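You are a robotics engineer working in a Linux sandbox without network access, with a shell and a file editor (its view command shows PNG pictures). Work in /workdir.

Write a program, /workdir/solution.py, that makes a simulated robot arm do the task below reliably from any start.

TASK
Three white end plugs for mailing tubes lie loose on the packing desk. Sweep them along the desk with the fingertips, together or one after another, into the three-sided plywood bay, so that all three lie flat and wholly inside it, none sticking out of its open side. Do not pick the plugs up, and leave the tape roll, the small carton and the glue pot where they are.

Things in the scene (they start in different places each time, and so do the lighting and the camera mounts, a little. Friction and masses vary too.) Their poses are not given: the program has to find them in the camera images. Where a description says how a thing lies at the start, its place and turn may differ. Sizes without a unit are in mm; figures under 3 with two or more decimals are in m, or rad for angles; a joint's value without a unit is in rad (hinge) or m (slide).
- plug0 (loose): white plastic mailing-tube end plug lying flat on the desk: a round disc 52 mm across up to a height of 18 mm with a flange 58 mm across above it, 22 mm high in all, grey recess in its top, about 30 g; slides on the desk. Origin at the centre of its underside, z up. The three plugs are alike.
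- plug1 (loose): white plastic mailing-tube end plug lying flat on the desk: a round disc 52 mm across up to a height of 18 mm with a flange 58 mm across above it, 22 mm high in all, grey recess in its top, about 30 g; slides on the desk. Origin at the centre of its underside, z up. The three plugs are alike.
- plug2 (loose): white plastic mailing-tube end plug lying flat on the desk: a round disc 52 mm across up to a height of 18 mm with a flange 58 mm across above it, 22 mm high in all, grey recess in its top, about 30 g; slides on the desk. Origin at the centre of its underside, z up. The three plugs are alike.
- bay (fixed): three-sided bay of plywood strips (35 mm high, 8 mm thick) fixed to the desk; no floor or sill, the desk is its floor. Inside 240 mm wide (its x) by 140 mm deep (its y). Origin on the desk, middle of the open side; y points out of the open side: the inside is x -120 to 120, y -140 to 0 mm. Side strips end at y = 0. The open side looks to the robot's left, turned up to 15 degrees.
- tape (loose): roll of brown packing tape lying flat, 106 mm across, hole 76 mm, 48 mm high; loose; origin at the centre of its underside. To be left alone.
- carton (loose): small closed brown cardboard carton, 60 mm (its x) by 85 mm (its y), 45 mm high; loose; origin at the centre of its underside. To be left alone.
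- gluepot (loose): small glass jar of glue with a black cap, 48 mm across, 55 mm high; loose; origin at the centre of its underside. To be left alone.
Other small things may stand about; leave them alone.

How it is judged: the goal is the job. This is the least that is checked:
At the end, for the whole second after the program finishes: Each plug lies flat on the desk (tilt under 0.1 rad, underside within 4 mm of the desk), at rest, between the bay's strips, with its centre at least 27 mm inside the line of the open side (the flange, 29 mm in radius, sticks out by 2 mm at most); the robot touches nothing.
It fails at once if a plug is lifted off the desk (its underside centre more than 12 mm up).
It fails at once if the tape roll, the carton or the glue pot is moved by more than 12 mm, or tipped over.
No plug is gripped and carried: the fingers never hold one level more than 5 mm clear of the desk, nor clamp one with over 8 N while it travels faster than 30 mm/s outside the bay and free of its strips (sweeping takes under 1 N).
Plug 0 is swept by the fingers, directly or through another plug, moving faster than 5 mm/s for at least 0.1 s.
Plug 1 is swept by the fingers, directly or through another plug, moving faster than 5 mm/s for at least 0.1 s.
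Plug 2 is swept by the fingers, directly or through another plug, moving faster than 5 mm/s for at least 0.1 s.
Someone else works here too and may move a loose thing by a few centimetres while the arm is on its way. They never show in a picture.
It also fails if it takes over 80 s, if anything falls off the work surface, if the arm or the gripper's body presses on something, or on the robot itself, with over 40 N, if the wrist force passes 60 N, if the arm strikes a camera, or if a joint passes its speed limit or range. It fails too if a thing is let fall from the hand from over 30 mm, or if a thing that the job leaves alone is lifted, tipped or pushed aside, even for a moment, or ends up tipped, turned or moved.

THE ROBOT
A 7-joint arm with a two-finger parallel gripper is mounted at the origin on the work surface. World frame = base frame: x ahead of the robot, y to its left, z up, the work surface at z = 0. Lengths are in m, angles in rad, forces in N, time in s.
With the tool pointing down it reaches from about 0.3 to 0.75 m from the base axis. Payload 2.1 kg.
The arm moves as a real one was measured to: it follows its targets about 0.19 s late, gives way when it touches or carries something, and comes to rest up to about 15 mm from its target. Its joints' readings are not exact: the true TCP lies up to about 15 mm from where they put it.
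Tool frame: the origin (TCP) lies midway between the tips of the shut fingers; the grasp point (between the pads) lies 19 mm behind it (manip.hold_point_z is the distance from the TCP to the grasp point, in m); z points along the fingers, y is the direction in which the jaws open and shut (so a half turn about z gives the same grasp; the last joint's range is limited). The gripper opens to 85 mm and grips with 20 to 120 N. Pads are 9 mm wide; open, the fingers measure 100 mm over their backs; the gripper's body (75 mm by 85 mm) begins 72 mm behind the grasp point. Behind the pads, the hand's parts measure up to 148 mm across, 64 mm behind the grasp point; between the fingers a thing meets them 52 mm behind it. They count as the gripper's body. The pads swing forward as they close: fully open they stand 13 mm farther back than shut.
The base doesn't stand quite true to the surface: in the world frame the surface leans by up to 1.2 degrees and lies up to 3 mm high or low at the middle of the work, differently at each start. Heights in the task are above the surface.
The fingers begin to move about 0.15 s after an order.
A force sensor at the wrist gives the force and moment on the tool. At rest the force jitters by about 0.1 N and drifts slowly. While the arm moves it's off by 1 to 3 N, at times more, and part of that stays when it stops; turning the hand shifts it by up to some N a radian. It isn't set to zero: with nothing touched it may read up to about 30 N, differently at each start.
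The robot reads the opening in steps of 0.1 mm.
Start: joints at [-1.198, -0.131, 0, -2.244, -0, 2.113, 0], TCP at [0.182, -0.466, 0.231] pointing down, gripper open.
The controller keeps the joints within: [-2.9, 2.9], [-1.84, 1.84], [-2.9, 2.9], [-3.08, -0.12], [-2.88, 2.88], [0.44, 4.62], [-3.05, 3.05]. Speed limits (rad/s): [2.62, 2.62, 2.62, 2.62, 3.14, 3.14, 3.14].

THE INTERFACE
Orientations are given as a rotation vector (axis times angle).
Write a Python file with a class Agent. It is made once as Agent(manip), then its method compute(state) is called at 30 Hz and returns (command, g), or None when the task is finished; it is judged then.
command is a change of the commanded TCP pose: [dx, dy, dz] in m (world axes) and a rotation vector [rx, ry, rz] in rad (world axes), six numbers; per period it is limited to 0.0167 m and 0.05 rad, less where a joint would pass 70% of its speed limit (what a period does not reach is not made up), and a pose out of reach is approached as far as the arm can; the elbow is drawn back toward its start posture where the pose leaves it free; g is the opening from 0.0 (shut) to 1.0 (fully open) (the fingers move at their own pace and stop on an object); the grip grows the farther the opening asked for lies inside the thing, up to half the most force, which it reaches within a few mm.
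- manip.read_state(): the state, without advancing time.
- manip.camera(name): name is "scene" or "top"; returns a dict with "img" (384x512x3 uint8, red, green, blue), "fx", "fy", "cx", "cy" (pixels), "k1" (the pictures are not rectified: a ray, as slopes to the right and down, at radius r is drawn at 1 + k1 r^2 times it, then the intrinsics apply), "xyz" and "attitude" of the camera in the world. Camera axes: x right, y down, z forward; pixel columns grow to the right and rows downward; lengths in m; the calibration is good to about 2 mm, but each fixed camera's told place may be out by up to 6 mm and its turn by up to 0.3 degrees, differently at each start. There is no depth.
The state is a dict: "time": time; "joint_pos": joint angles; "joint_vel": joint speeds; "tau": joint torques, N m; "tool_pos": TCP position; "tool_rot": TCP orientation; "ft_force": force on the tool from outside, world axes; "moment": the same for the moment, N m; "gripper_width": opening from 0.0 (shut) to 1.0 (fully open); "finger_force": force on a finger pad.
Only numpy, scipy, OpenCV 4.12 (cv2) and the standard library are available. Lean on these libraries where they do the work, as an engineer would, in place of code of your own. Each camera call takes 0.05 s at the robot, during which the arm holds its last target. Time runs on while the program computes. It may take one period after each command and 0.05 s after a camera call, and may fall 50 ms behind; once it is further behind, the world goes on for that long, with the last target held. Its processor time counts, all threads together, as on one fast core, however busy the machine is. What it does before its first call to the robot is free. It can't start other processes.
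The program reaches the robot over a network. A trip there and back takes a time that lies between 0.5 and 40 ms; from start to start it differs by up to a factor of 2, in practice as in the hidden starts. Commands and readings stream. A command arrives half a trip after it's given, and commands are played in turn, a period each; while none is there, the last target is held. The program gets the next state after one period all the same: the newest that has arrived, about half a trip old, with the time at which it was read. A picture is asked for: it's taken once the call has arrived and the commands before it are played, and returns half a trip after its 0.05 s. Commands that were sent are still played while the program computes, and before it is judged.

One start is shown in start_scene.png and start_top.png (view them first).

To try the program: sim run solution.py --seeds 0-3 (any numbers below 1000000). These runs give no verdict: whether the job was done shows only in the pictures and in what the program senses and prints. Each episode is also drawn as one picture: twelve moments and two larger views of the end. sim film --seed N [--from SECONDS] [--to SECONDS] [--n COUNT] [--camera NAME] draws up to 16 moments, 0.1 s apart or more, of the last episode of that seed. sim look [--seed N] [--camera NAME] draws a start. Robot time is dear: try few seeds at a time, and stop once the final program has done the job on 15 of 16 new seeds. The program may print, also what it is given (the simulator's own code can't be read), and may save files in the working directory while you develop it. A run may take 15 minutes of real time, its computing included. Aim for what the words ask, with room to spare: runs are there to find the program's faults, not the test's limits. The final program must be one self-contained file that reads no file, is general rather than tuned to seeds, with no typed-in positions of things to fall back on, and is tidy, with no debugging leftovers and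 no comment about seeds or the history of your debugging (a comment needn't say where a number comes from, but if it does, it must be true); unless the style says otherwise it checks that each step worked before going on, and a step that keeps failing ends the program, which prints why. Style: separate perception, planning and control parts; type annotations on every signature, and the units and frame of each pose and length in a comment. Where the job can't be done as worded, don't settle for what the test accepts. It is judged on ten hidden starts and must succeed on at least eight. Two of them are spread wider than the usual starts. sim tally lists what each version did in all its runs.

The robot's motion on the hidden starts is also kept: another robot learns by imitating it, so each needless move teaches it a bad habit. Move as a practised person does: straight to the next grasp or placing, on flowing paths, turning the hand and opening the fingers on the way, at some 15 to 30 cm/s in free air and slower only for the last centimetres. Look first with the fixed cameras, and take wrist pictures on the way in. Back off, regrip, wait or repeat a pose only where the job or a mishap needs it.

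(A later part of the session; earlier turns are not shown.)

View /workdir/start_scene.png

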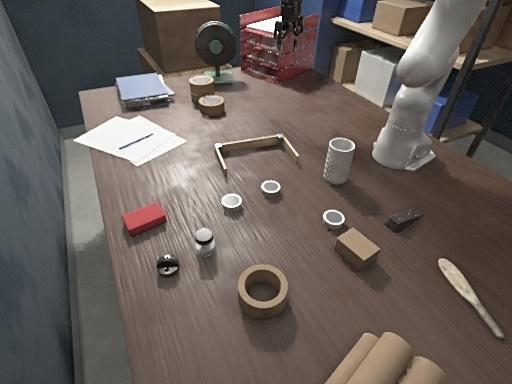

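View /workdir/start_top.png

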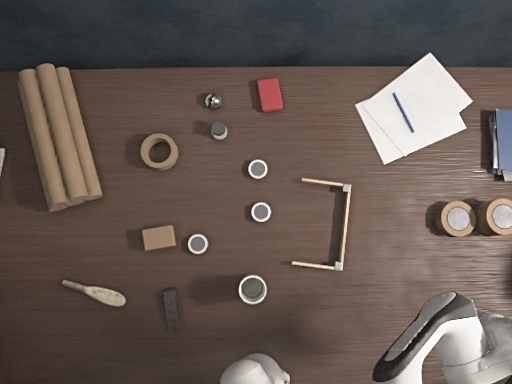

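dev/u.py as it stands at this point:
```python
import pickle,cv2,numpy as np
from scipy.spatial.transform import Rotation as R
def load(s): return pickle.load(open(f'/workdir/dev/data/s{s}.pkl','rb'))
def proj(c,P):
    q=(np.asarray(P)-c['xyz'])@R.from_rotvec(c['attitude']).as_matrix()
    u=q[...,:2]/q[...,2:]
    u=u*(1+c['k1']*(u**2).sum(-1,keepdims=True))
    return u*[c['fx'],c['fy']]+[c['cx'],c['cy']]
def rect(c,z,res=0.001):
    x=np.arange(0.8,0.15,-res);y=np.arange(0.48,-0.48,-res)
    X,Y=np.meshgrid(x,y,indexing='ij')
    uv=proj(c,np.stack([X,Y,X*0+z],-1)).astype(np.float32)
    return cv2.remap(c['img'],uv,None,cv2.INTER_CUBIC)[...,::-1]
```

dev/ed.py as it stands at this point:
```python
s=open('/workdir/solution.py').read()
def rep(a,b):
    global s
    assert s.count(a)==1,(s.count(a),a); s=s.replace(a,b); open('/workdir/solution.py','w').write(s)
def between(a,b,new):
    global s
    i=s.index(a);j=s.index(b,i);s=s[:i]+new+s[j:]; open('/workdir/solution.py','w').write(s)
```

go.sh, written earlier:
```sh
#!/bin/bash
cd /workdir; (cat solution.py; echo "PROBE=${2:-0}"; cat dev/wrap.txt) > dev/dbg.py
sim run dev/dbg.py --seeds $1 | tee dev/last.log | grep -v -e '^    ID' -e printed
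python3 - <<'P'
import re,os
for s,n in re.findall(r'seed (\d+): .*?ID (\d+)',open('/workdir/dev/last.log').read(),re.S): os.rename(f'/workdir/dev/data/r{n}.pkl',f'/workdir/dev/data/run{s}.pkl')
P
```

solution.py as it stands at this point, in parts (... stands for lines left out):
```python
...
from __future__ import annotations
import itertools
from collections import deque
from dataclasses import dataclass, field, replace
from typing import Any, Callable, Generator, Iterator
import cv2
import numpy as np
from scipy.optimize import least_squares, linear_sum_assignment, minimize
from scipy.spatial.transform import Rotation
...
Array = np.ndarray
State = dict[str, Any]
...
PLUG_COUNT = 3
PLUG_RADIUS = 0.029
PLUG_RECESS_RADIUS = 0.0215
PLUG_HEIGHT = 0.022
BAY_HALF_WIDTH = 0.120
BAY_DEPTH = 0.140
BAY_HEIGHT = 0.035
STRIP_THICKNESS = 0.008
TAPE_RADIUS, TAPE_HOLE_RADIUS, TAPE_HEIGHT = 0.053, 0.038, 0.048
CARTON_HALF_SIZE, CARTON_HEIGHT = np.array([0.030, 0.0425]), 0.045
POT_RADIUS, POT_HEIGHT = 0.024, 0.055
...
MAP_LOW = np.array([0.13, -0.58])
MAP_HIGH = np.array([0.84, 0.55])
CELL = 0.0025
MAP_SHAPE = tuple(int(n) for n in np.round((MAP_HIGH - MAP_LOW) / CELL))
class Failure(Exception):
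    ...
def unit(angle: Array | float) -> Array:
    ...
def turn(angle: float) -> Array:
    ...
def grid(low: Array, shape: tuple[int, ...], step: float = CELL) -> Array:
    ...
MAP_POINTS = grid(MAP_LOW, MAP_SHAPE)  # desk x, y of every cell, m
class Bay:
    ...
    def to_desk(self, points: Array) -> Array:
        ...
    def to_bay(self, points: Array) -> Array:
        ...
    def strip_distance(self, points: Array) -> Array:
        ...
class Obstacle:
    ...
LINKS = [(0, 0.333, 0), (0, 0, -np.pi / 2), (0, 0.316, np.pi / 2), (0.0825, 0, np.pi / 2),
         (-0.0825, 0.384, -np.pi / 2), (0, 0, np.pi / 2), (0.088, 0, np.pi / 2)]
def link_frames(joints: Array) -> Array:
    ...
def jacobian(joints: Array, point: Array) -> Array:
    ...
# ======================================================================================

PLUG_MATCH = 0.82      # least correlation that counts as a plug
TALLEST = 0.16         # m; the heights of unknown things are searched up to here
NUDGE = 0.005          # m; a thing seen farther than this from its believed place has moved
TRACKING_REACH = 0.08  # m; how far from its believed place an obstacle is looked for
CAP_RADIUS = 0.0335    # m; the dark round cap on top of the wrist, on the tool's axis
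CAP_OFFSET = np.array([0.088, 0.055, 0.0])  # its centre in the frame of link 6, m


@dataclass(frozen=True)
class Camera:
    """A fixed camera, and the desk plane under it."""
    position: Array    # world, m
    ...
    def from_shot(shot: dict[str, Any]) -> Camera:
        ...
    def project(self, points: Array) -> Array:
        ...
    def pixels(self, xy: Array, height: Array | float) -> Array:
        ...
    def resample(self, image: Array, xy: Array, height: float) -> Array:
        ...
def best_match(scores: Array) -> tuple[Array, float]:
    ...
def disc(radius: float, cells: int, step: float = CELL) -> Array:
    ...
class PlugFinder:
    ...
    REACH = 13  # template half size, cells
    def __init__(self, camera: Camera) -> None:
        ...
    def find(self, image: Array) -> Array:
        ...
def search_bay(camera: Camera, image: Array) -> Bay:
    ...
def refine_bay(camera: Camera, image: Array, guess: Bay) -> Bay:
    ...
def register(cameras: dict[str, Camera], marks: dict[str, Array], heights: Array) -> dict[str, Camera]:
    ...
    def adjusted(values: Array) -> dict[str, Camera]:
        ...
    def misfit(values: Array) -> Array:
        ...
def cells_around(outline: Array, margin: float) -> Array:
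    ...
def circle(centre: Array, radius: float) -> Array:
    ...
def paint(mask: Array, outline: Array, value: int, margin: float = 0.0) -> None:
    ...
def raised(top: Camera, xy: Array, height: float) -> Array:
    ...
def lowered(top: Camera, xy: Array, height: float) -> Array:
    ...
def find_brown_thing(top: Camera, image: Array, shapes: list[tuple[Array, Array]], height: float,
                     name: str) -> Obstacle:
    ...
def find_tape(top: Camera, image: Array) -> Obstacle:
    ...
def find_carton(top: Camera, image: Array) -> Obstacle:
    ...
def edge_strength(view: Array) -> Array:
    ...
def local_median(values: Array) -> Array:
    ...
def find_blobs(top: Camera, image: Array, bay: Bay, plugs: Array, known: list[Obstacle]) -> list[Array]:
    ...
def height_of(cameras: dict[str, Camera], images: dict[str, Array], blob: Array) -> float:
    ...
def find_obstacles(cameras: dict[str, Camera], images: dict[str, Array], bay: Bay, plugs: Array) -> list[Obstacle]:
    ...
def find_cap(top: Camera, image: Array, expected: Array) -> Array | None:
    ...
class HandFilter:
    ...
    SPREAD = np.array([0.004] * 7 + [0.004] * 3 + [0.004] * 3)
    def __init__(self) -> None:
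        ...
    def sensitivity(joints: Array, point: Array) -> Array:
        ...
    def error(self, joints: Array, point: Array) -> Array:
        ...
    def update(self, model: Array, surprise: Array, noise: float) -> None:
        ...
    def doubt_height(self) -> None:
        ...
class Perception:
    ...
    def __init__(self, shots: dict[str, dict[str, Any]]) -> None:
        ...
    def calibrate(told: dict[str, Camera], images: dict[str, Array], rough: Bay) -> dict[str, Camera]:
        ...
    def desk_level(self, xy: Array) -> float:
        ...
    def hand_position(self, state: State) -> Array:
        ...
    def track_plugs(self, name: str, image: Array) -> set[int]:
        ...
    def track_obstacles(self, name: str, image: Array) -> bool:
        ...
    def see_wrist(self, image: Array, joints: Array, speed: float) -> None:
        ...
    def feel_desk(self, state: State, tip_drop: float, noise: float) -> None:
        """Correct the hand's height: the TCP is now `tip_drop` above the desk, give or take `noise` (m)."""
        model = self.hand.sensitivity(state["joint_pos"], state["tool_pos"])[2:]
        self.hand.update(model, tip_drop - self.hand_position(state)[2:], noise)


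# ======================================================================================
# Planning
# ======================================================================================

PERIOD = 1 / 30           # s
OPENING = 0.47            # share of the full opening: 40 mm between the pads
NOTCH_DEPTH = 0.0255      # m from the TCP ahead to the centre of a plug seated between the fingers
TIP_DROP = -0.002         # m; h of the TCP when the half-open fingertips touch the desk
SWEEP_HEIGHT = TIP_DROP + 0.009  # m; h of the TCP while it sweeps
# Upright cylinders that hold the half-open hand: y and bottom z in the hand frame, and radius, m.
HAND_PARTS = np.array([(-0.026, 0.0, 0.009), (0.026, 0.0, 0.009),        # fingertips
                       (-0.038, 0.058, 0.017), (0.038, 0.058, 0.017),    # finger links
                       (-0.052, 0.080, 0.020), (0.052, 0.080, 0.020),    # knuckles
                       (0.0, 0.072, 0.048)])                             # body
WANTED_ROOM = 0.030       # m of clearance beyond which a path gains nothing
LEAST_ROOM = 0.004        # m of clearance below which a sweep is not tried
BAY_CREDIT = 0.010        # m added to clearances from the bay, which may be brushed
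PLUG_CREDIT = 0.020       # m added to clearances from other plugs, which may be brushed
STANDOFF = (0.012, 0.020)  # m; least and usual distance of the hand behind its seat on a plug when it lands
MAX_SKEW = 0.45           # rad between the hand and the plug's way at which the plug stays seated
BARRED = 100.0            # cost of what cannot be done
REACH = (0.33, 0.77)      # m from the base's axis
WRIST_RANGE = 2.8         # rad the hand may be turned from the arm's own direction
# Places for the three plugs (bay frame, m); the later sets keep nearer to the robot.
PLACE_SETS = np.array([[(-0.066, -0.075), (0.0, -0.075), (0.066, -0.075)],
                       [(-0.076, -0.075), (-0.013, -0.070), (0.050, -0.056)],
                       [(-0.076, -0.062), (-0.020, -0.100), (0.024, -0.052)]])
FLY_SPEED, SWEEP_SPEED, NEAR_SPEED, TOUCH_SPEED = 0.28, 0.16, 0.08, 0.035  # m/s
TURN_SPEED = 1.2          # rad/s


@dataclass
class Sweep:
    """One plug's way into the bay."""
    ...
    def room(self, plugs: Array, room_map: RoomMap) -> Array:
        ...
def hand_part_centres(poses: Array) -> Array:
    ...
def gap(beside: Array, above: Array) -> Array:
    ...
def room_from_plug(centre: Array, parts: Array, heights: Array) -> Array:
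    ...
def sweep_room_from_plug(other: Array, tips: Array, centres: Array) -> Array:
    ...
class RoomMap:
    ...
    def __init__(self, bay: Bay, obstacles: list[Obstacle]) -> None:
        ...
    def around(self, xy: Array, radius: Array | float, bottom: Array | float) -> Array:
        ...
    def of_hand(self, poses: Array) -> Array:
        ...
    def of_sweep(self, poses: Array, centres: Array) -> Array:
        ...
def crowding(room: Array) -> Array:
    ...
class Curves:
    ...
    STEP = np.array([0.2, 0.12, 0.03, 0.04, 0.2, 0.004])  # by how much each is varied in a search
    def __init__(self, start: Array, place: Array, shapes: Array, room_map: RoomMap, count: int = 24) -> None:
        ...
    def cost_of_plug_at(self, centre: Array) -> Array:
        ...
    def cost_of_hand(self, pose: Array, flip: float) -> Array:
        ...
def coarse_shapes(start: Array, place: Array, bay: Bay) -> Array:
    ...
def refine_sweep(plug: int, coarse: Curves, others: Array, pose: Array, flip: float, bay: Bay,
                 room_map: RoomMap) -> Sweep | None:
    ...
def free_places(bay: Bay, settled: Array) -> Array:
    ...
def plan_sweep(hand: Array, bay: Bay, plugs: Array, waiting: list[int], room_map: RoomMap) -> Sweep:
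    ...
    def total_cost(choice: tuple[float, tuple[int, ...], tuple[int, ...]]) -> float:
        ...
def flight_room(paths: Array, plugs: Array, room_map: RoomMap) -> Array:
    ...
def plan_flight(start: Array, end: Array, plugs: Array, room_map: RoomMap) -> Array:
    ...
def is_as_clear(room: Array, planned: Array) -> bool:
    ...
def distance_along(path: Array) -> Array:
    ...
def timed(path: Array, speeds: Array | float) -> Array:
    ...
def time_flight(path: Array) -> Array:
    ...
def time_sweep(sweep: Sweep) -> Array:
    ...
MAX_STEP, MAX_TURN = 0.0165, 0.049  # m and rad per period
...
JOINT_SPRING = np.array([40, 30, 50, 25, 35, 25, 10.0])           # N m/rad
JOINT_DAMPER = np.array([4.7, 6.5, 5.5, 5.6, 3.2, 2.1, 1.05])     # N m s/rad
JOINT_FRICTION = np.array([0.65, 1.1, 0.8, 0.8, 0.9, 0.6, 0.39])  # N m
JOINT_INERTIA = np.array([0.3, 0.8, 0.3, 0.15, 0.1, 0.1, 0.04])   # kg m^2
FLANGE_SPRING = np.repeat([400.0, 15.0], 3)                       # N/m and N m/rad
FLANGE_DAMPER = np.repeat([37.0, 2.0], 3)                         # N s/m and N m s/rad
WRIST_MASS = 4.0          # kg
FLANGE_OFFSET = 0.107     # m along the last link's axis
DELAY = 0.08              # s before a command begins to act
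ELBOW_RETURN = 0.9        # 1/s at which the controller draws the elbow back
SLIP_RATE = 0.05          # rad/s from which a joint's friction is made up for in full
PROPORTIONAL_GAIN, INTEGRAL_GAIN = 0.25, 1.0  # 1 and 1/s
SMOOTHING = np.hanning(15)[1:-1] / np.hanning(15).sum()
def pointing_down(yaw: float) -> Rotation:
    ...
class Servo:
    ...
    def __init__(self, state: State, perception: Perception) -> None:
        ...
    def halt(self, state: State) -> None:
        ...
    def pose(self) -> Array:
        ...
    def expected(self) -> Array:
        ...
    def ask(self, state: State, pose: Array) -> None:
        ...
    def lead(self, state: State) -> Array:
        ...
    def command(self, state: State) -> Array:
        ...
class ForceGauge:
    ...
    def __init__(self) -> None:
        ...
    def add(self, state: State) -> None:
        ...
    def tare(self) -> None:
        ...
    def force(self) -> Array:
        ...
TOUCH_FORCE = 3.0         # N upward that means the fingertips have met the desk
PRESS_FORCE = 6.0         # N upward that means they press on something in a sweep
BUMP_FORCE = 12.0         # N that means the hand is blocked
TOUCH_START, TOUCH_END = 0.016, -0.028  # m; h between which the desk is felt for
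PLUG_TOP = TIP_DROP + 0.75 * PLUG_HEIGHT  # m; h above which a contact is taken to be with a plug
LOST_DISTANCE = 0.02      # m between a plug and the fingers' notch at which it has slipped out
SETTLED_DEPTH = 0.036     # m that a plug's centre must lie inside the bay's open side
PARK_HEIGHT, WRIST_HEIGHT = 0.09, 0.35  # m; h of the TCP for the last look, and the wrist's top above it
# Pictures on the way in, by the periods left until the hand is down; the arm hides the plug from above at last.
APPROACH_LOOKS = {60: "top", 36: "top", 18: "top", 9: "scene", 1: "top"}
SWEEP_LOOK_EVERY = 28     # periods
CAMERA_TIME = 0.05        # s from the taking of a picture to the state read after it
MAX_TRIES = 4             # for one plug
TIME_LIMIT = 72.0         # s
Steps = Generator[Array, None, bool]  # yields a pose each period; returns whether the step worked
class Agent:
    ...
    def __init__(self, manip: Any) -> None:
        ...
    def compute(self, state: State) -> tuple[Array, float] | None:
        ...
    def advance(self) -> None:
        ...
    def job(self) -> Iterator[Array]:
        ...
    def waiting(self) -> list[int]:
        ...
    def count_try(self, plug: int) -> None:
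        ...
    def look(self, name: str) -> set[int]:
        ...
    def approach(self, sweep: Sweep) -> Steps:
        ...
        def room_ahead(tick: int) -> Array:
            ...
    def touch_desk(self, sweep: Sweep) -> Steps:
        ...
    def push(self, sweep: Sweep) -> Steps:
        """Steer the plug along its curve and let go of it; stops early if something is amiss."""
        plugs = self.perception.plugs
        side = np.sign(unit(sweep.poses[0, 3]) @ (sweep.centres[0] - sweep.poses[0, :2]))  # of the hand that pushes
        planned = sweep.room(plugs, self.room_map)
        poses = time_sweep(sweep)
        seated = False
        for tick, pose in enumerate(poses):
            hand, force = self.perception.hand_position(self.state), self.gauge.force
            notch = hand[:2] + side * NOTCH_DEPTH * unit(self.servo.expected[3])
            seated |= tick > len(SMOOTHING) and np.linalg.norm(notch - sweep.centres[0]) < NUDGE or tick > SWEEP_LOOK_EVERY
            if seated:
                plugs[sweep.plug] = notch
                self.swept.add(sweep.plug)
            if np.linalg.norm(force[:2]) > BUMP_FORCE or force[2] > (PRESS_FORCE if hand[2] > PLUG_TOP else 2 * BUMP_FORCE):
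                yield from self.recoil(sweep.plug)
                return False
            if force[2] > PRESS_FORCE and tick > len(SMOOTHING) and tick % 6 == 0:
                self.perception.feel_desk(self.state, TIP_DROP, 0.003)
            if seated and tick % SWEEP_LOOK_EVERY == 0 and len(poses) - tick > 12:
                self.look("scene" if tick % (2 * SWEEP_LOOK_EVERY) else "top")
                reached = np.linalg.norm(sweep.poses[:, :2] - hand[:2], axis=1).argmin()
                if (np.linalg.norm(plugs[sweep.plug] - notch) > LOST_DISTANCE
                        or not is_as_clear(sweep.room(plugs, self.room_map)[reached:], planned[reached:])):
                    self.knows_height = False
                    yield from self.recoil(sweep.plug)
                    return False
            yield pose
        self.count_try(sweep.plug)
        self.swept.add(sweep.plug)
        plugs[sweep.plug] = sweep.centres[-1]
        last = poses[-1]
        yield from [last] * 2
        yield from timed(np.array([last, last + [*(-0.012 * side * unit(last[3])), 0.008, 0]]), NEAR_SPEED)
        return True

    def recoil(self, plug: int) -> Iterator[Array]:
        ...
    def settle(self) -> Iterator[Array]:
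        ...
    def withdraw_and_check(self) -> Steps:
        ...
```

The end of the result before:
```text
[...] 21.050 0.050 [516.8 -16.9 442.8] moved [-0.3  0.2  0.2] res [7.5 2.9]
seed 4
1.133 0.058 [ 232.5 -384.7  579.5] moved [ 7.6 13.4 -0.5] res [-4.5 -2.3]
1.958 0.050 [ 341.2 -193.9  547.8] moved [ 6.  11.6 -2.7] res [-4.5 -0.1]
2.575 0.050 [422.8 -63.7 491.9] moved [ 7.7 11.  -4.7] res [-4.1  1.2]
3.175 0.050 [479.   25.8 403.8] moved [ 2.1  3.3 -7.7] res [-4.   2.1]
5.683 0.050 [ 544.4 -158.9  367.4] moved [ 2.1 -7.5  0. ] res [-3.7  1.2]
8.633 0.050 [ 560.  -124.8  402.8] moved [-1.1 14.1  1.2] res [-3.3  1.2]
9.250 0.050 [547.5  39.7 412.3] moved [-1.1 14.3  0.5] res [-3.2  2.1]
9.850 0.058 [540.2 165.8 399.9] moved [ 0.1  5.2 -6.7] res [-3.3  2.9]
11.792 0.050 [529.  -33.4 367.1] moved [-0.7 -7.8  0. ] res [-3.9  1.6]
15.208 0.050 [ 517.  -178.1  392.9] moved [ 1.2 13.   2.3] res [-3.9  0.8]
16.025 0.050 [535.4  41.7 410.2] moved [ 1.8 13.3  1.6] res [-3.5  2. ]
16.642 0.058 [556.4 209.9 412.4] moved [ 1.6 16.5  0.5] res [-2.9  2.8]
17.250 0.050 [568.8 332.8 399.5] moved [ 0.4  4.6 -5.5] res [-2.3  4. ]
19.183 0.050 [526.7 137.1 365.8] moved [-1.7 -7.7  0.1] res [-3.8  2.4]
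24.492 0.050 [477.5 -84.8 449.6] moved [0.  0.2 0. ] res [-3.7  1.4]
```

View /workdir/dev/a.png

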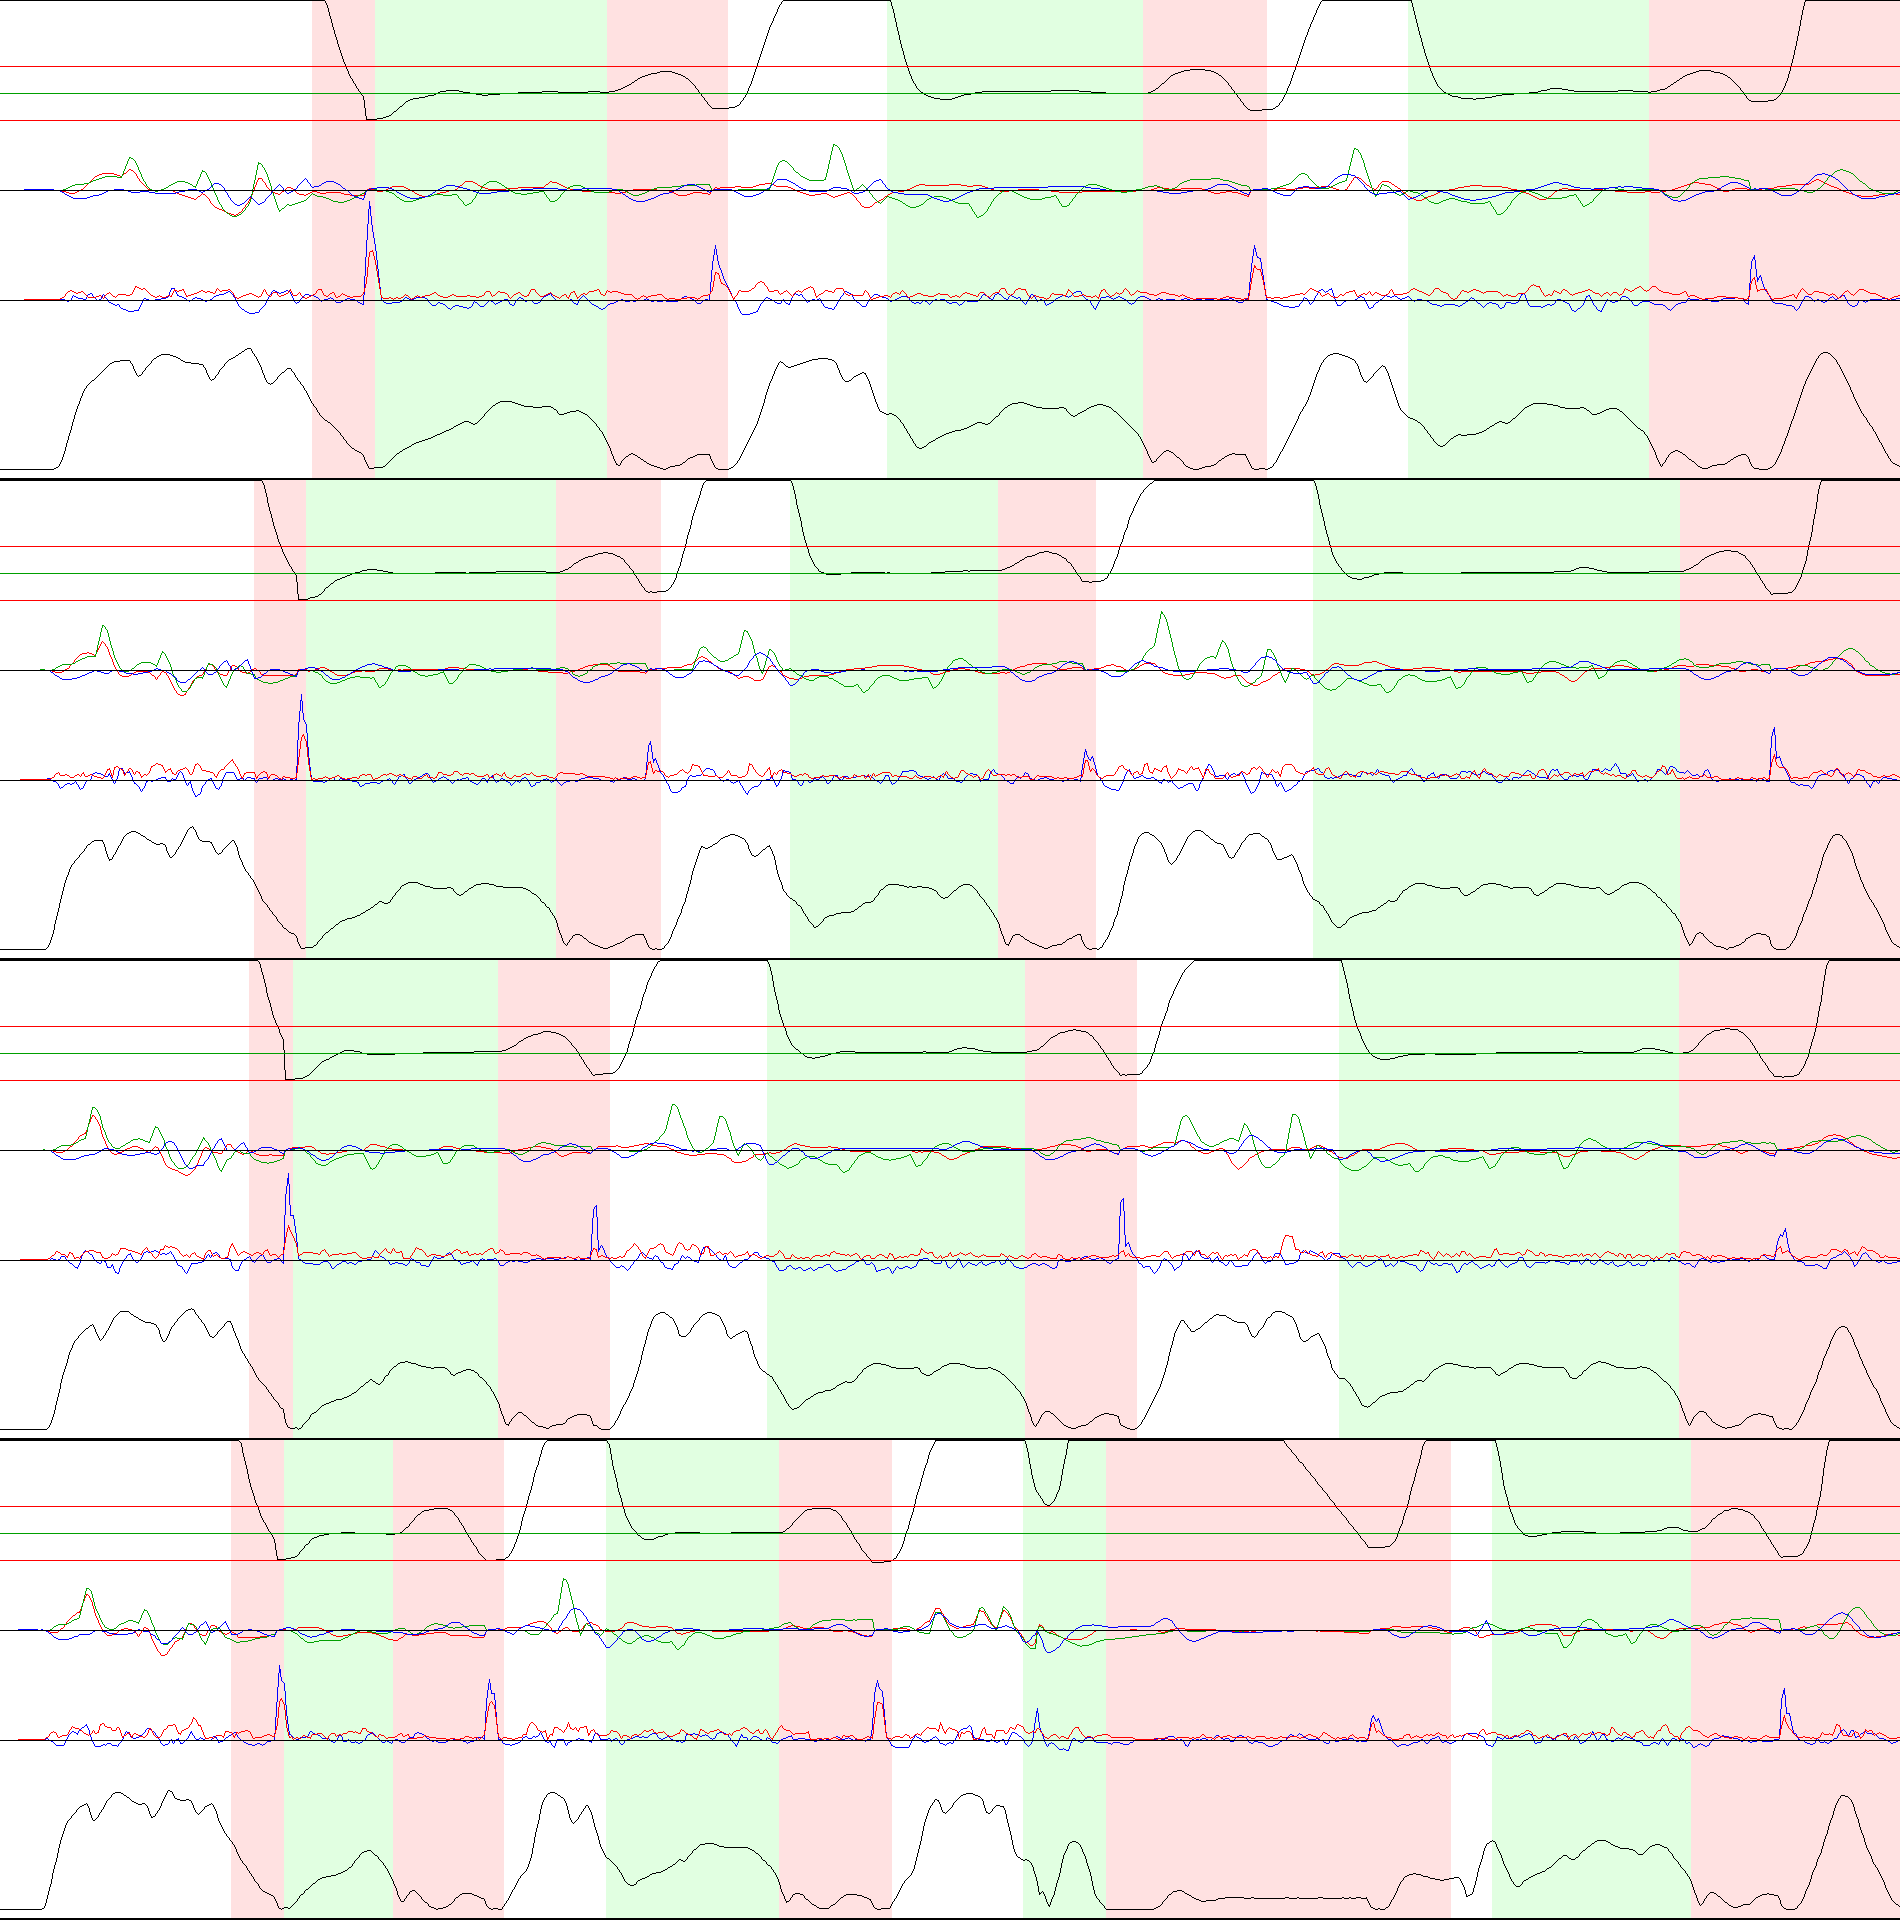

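```bash
cd /workdir/dev; cat > batch.py <<'E'
from u import *
import sys; sys.path.insert(0,'/workdir')
from solution import *
np.set_printoptions(precision=1,suppress=True,linewidth=200)
seeds=sys.argv[1:];N=6+13*len(seeds);A=[];B=[];K=[]
def row(k,i,H,sh,y,sig):
    r=np.zeros((len(y),N));r[:,6+13*i:19+13*i]=H;r[:,:6]=sh;A.append(r/sig);B.append(y/sig);K.extend([(k,i,sig)]*len(y))
for i,s in enumerate(seeds):
    d=pickle.load(open(f'data/run{s}.pkl','rb'));L=d['log'];t=np.array([l['time'] for l in L])
    P=Perception({p['name']:p['shot'] for p in d['pics'][:2]});top=P.cameras['top'];SS=HandFilter.sensitivity
    row('prior',i,np.diag(1/HandFilter.SPREAD),0,np.zeros(13),1)
    for p in d['pics'][2:]:
        if p['name']!='top':continue
        b,a=p['before'],p['after'];q=a['joint_pos']+(b['joint_pos']-a['joint_pos'])*.05/(a['time']-b['time']);F=link_frames(q)[5];c=(F@[*CAP_OFFSET,1])[:3]
        px=find_cap(top,p['shot']['img'],c)
        if px is None:print('nocap',s,c);continue
        sl=(top.project(c+1e-3*np.eye(3))-top.project(c)).T/1e-3;v=((link_frames(a['joint_pos'])[5]-link_frames(b['joint_pos'])[5])@[*CAP_OFFSET,1])[:3]/(a['time']-b['time'])
        row('cap',i,sl@SS(q,c),np.c_[sl@F[:3,:3],np.zeros((2,2)),sl@v],px-top.project(c),.3)
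    for j in range(1,len(L)):
        l=L[j]
        if l['ph'] in('touch','probe') and l['F'][2]>3.5 and L[j-1]['F'][2]<=3.5 and l['true'][2]<.015:
            row('touch',i,SS(l['joint_pos'],l['tool_pos'])[2:],np.array([[0,0,0,0,-1,0]]),np.array([P.desk_level(l['tool_pos'][:2])-l['tool_pos'][2]]),.001)
    ev=d['ev']
    for n,e in enumerate(ev):
        if e[1]=='push done' and e[2]:
            plug=[x for x in ev[:n] if x[1]=='approach'][-1][2];lk=[x for x in ev[n:] if x[1]=='look' and x[2]=='top' and plug in x[4]][0];seen=lk[6][plug]+lk[4][plug]
            W=[l for l in L if abs(l['time']-e[0])<.5];u=R.from_rotvec(W[len(W)//2]['tool_rot']).apply([1,0,0])[:2];u*=-np.sign(u[1]);l=max(W,key=lambda l:l['tool_pos'][:2]@u)
            pe=[x for x in ev[:n] if x[1]=='push'][-1][3];print('short of goal',(l['true'][:2]-pe[:2])*1e3)
            row('rel',i,SS(l['joint_pos'],l['tool_pos'])[:2],np.c_[np.zeros((2,3)),u,np.zeros((2,2))],seen-l['tool_pos'][:2],.001)
A=np.vstack(A);B=np.concatenate(B);x=np.linalg.lstsq(A,B,rcond=None)[0];print('cap',(x[:3]+CAP_OFFSET)*1e3,'notch,tipdrop,time',x[3:6]*1e3,'+-',np.sqrt(np.diag(np.linalg.inv(A.T@A)))[:6]*1e3)
r=(B-A@x)*[k[2] for k in K];kk=np.array([k[0] for k in K]);print('cap px',r[kk=='cap'].std());print(r[kk=='touch']*1e3,r[kk=='rel']*1e3);print(x[6:].reshape(-1,13)*1e3)
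E
python3 batch.py 2 3 4 5
```

```text
short of goal [-1.3  3.4]
short of goal [1.2 3.8]
short of goal [0.1 2.7]
short of goal [-1.1  3.6]
short of goal [-0.6  3.3]
short of goal [0.4 4.9]
short of goal [-1.2  3.3]
short of goal [0.4 3.3]
short of goal [1.4 3.6]
short of goal [-0.7  3.5]
short of goal [1.4 4.5]
short of goal [0.7 4. ]
cap [85.9 74.   0.3] notch,tipdrop,time [22.3 -2.4 -2.3] +- [0.8 2.6 0.8 0.9 2.1 0.6]
cap px 0.25546175569423457
[ 1.1 -0.5 -0.3 -1.4  0.7 -0.3 -0.5 -2.   1.   0.2  0.2 -0.2 -0.7  0.8  0.9  1.  -0.6  0.6] [ 0.1 -0.4 -1.  -0.8  0.   0.1 -0.2  0.1  0.  -0.1  0.   0.2  0.6  0.6 -0.2  0.2 -0.6 -0.2 -0.7  0.3  0.4 -0.2 -0.5  0.7]
[[  2.8   3.3  -2.3  -3.3  -1.8  -4.2   0.    2.4   4.7  -0.4   4.5   0.5   2.8]
 [  0.8   2.4   3.1  -0.8  -0.3  -2.3  -0.    0.7   0.5   0.2   0.6   2.3   0.8]
 [  1.    6.    2.4  -3.2   1.   -1.7  -0.   -4.3   1.   -1.4  -1.6   3.3   1. ]
 [ -0.8  -1.4   5.5 -10.1   1.6  -1.8  -0.    0.6  -1.1   1.4  -3.7   4.3  -0.8]]
```

```bash
cd /workdir/dev; python3 - <<'E'
from ed import *
rep("[0.088, 0.055, 0.0]","[0.086, 0.074, 0.0]")
rep("NOTCH_DEPTH = 0.0255 ","NOTCH_DEPTH = 0.0225 ")
rep("STANDOFF = (0.012, 0.020)","STANDOFF = (0.016, 0.025)")
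rep("0.28, 0.16, 0.08, 0.035","0.28, 0.16, 0.08, 0.03")
rep("WRIST_HEIGHT = 0.09, 0.35","WRIST_HEIGHT = 0.09, 0.37")
rep("yield from [last] * 2","yield from [last] * 3")
E
for s in 5 8 12 1; do ./go.sh $s | grep -v -e drawn -e ' run$'; done; python3 rep.py 5 8 12 1; ls ../pics
```

View /workdir/dev/a.png

```text
seed 5: ran (17.4 s, 0.38 s of it while the program computed)
  peaks (forces smoothed over 0.04 s; joint_speed as a share of its limit): {'wrist_N': 12.69, 'joint_speed': 0.32}
    Done: all three plugs were seen inside the bay.
seed 8: ran (18.63 s, 0.39 s of it while the program computed)
  peaks (forces smoothed over 0.04 s; joint_speed as a share of its limit): {'wrist_N': 10.39, 'joint_speed': 0.48}; upsets: ['plug0 was moved 16 mm at 3.0 s']
    Done: all three plugs were seen inside the bay.
seed 12: ran (21.94 s, 0.43 s of it while the program computed)
  peaks (forces smoothed over 0.04 s; joint_speed as a share of its limit): {'wrist_N': 12.97, 'joint_speed': 0.3}
    Done: all three plugs were seen inside the bay.
seed 1: ran (17.4 s, 0.36 s of it while the program computed)
  peaks (forces smoothed over 0.04 s; joint_speed as a share of its limit): {'wrist_N': 15.99, 'joint_speed': 0.27}
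    Done: all three plugs were seen inside the bay.
== seed 5 T 16.1 final [[-7.0, -72.0], [-71.0, -70.0], [61.0, -70.0]] tilt [-0.2  0.7] off [-0.7  1.4 -2.4] pics 20
  6.71 top fly {0: [-6.5, 3.8], 2: [0.2, 0.2]} 
  9.82 approach 2 0.0162
  11.10 top fly {0: [-0.6, -0.0], 1: [-4.0, 5.2]} 
  16.05 top out {0: [-0.0, -0.0], 1: [0.0, -0.0], 2: [-4.1, 5.4]} 
   push: h 6.3..9.5 exy max 4.1 Fz 1.7 Fxy 2.8 | fly F 3.9 e [7.2 8.3 4. ] cpu>40ms [390.  64.  42.]
== seed 8 T 17.3 final [[-69.0, -71.0], [-4.0, -70.0], [63.0, -70.0]] tilt [-0.1 -0.2] off [ 1.9  0.5 -3.9] pics 22
  3.16 top fly {2: [9.1, 12.6]} 
  6.68 top fly {0: [-3.3, 3.2], 1: [0.1, 0.1]} 
  10.03 approach 1 0.015
  11.26 top fly {0: [-0.0, 0.1], 2: [-3.7, 4.8]} 
  17.27 top out {0: [0.0, 0.2], 1: [-4.2, 4.0], 2: [0.0, -0.4]} 
   push: h 6.6..10.4 exy max 4.3 Fz 2.3 Fxy 3.6 | fly F 4.0 e [7.3 8.  3.7] cpu>40ms [343.  59.  41.]
== seed 12 T 20.6 final [[-4.0, -69.0], [-69.0, -69.0], [63.0, -69.0]] tilt [ 0.4 -0.5] off [-1.1  3.5 -5.6] pics 24
  7.25 approach 2 0.0198
  8.28 top fly {0: [-2.7, 6.5], 1: [-0.0, -0.0], 2: [0.5, 0.3]} 
  12.03 approach 1 0.0186
  13.53 top fly {0: [-0.0, -0.0], 1: [0.0, -0.0], 2: [-1.7, 6.8]} 
  20.59 top out {0: [-1.0, 0.1], 1: [-2.2, 6.6], 2: [-0.9, 0.6]} 
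   push: h 6.8..10.9 exy max 4.6 Fz 2.3 Fxy 2.7 | fly F 3.6 e [ 5.4 10.8  4. ] cpu>40ms [389.  61.  48.]
== seed 1 T 16.1 final [[62.0, -70.0], [-3.0, -67.0], [-66.0, -67.0]] tilt [-0.6  0.2] off [-1.7  5.7 -5.5] pics 20
  9.22 top fly {0: [-4.6, 4.1], 1: [-4.9, 6.6], 2: [-0.0, 0.0]} 
  16.05 top out {0: [-0.0, -0.6], 1: [0.6, -0.4], 2: [-2.2, 7.8]} 
   push: h 6.7..10.5 exy max 4.2 Fz 2.6 Fxy 2.2 | fly F 4.3 e [4.7 6.8 3.4] cpu>40ms [400.  58.]
film_19_6.png
film_21_2.png
film_21_3.png
film_25_2.png
film_25_3.png
film_25_4.png
film_25_5.png
film_26_5.png
film_27_8.png
film_28_12.png
film_29_1.png
look_1.png
look_2.png
look_3.png
look_4.png
```

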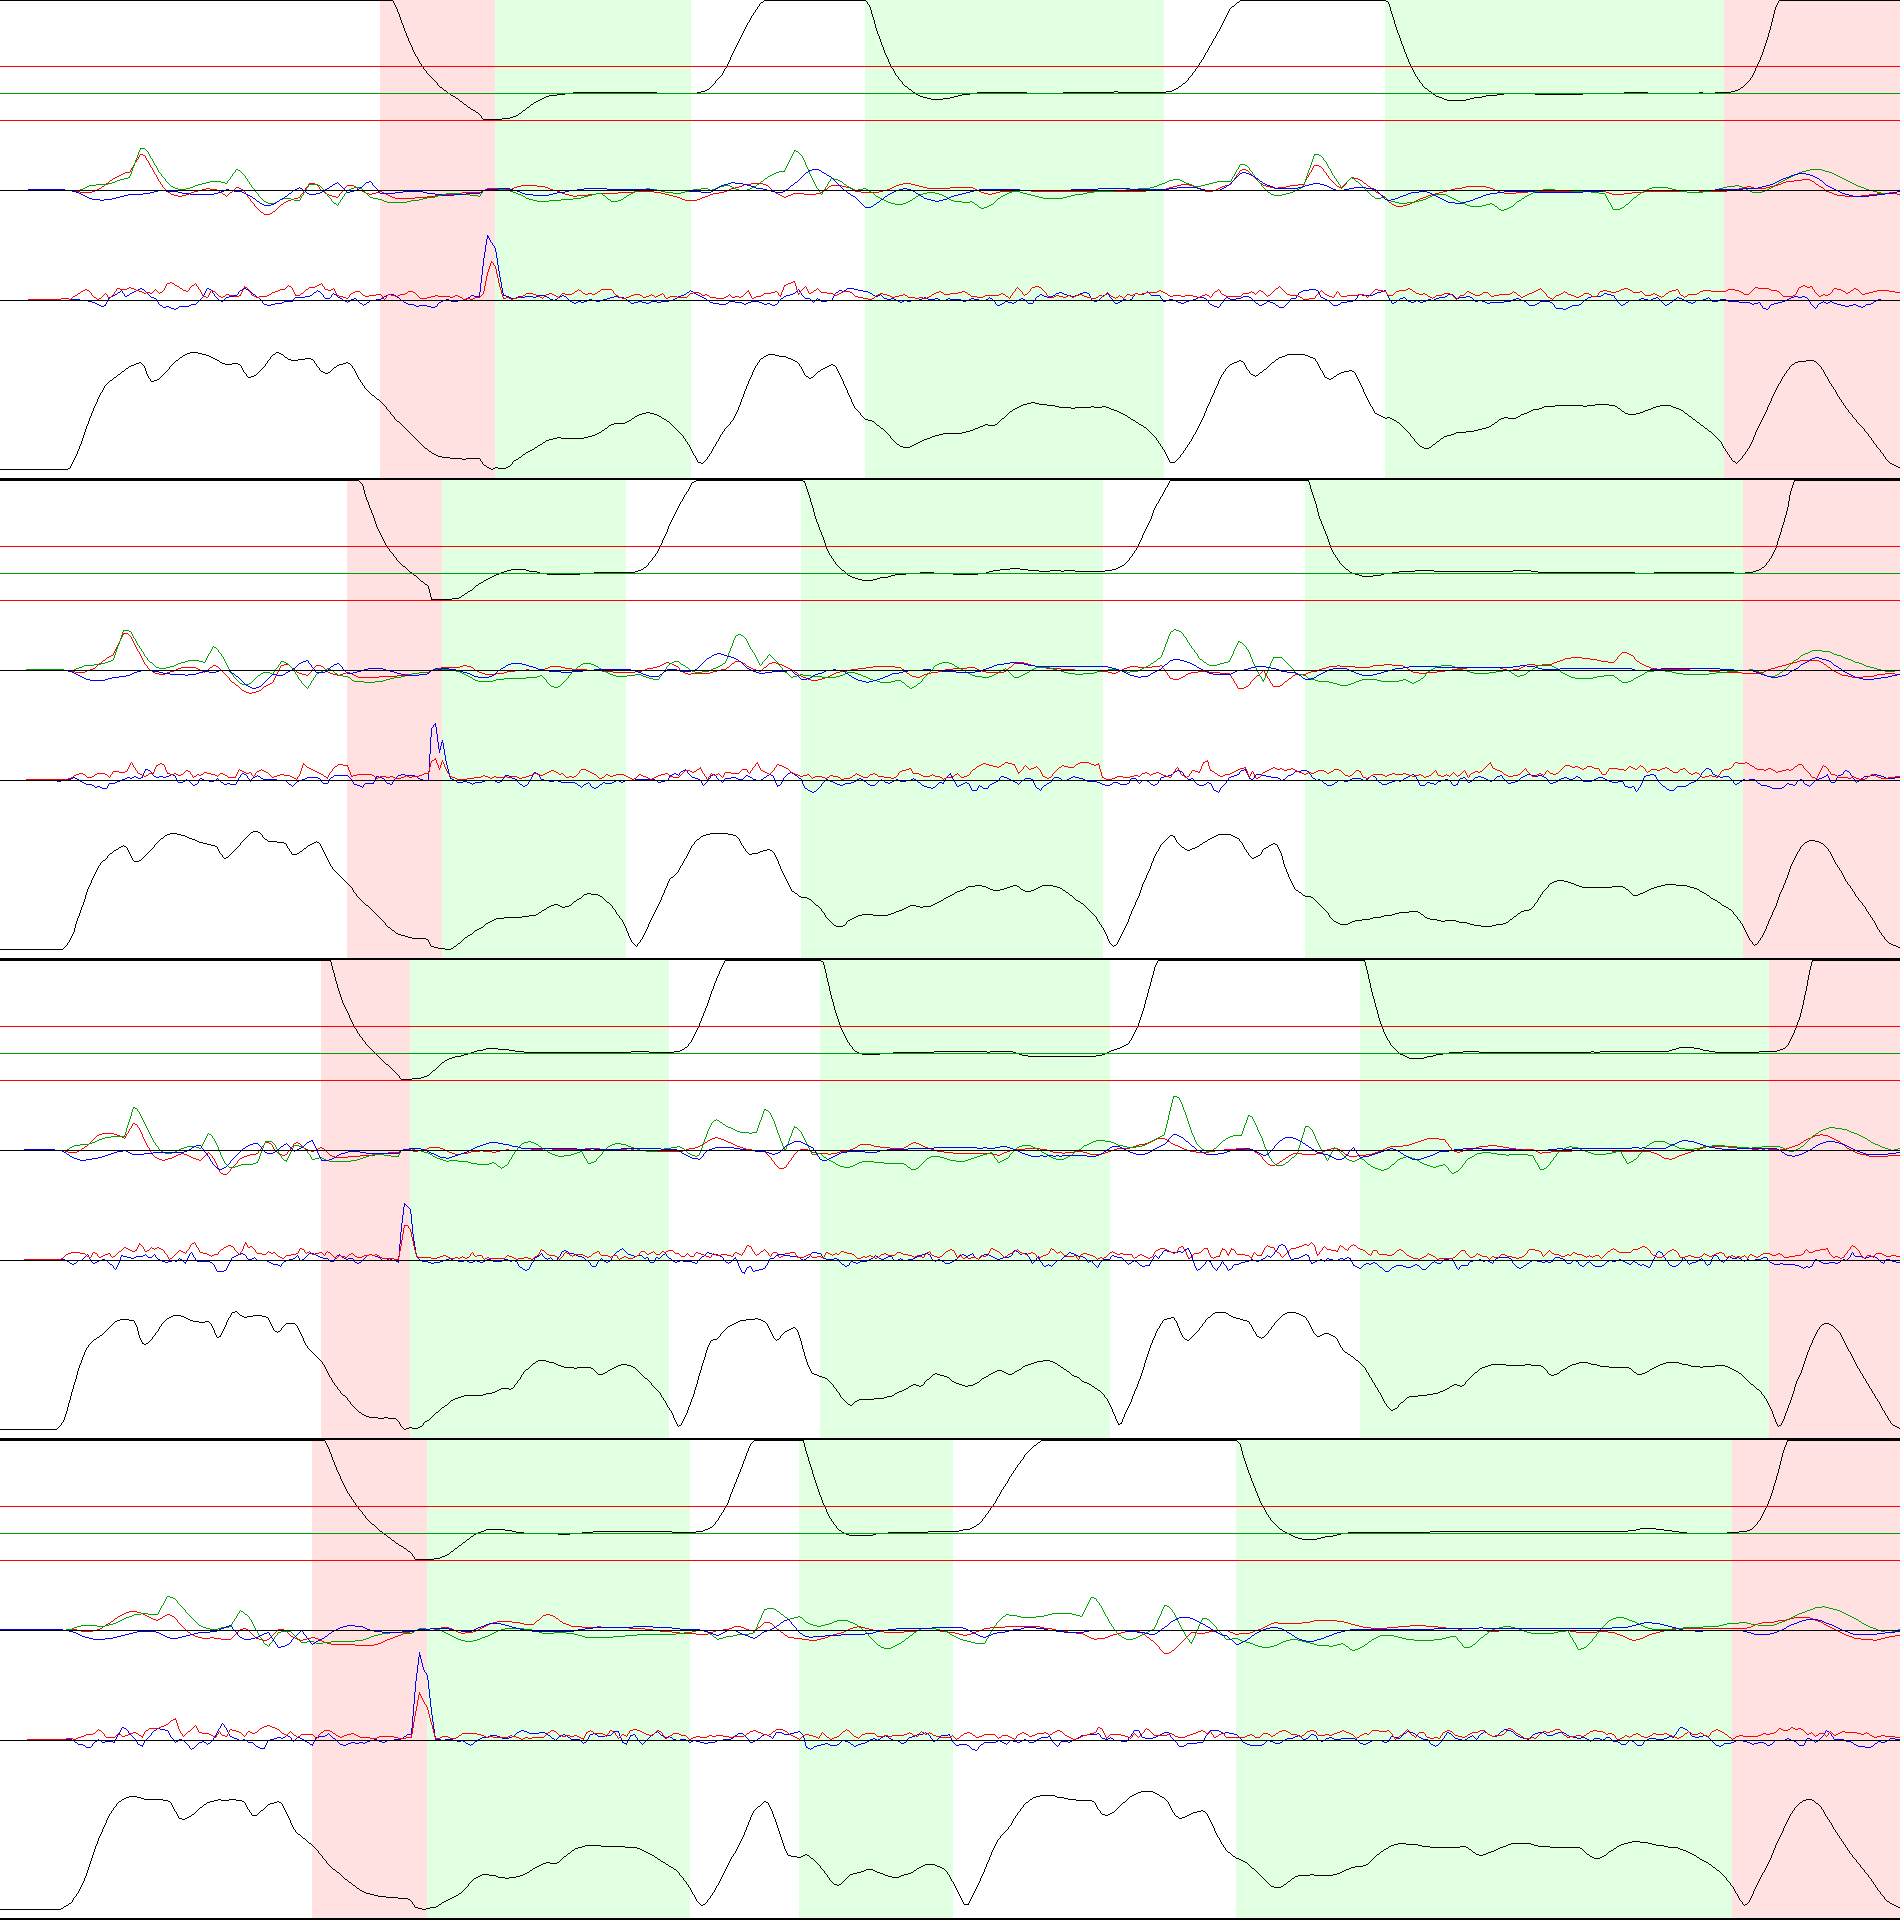

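```bash
cd /workdir/dev; sed -i "s/N=6+13/N=9+13/; s/r\[:,6+13\*i:19+13\*i\]=H;r\[:,:6\]=sh/r[:,9+13*i:22+13*i]=H;r[:,:6]=sh;r[:,6:9]=H[:,[1,3,5]]*(k!='prior')*[1,1,0]/; s/x\[6:\].reshape/x[9:].reshape/; s/print('short of goal'.*//; s/A.T@A/A.T@A+1e-3*np.eye(N)/" batch.py; echo "print('sag',x[6:9]*1e3)" >> batch.py; python3 batch.py 2 3 4 5 8 12 1; sim tally
```

View /workdir/pics/film_27_8.png

```text
nocap 5 [ 0.2 -0.4  0.6]
nocap 8 [ 0.2 -0.4  0.6]
nocap 1 [ 0.2 -0.5  0.6]
cap [86.4 73.3  0.7] notch,tipdrop,time [22.7 -1.5 -2.1] +- [0.7 2.1 0.6 0.8 1.6 0.5]
cap px 0.20470184907820738
[ 1.3 -0.5 -0.2 -1.3  0.9 -0.3 -0.5 -1.9  1.   0.5  0.1 -0.2 -0.7  1.1 -0.7  0.3  1. ] [ 0.2 -0.4 -0.6 -0.7  0.1  0.1 -0.2 -0.   0.1 -0.1  0.2  0.   0.5  0.5 -0.   0.2 -0.3 -0.2 -0.3  0.1  0.6 -0.4 -0.7  0.7 -0.1 -0.5  0.7  0.6 -0.6 -0.   0.2  0.1 -0.1  0.5 -0.2 -0.1  0.6  0.4 -0.6
  0.5  0.2 -0. ]
[[ 2.7  0.6 -1.7  0.7 -1.6 -1.4  0.   3.   4.5  0.4  3.4 -0.7  2.7]
 [ 0.7 -0.3  3.8  2.9 -0.9  0.1  0.   1.3  0.2  1.2 -0.4  1.2  0.7]
 [ 0.9  3.1  2.7  0.7  0.9  0.1 -0.  -3.2  0.7 -1.  -2.8  1.3  0.9]
 [-0.8 -2.1  5.6 -2.   0.5 -0.7  0.   0.2 -0.5  1.8 -3.2  3.4 -0.8]
 [ 1.1  1.7  0.5  1.8  0.2 -1.2  0.   3.3  0.1  0.5  0.8 -1.4  1.1]
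 [-1.5 -2.3  6.  -1.8  1.7 -1.2 -0.   1.   3.3 -2.1  0.2  0.6 -1.5]
 [ 0.7 -0.7  5.2 -2.3  3.4  1.  -0.   0.6  4.5 -1.3  1.1  1.4  0.7]]
sag [ 2.4 -7.2 -0. ]
version 1, dev/grab.py: 2 runs, on seeds 0-1; peak wrist force 0 N, highest fall 0 mm, largest shift of a thing to be left alone 0 mm
version 2, dev/grab.py: 16 runs, on seeds 0-15; peak wrist force 0 N, highest fall 0 mm, largest shift of a thing to be left alone 0 mm
version 3, dev/exp1.py: 1 runs, on seeds 6; peak wrist force 12 N, highest fall 0 mm, largest shift of a thing to be left alone 0 mm
version 4, dev/dbg.py: 2 runs, on seeds 2-3; peak wrist force 43 N, highest fall 0 mm, largest shift of a thing to be left alone 0 mm
version 5, dev/dbg.py: 4 runs, on seeds 2-5; peak wrist force 17 N, highest fall 4 mm, largest shift of a thing to be left alone 0 mm
version 6, dev/dbg.py: 4 runs, on seeds 1,5,8,12; peak wrist force 16 N, highest fall 0 mm, largest shift of a thing to be left alone 0 mm
The program as it stands hasn't run.
```

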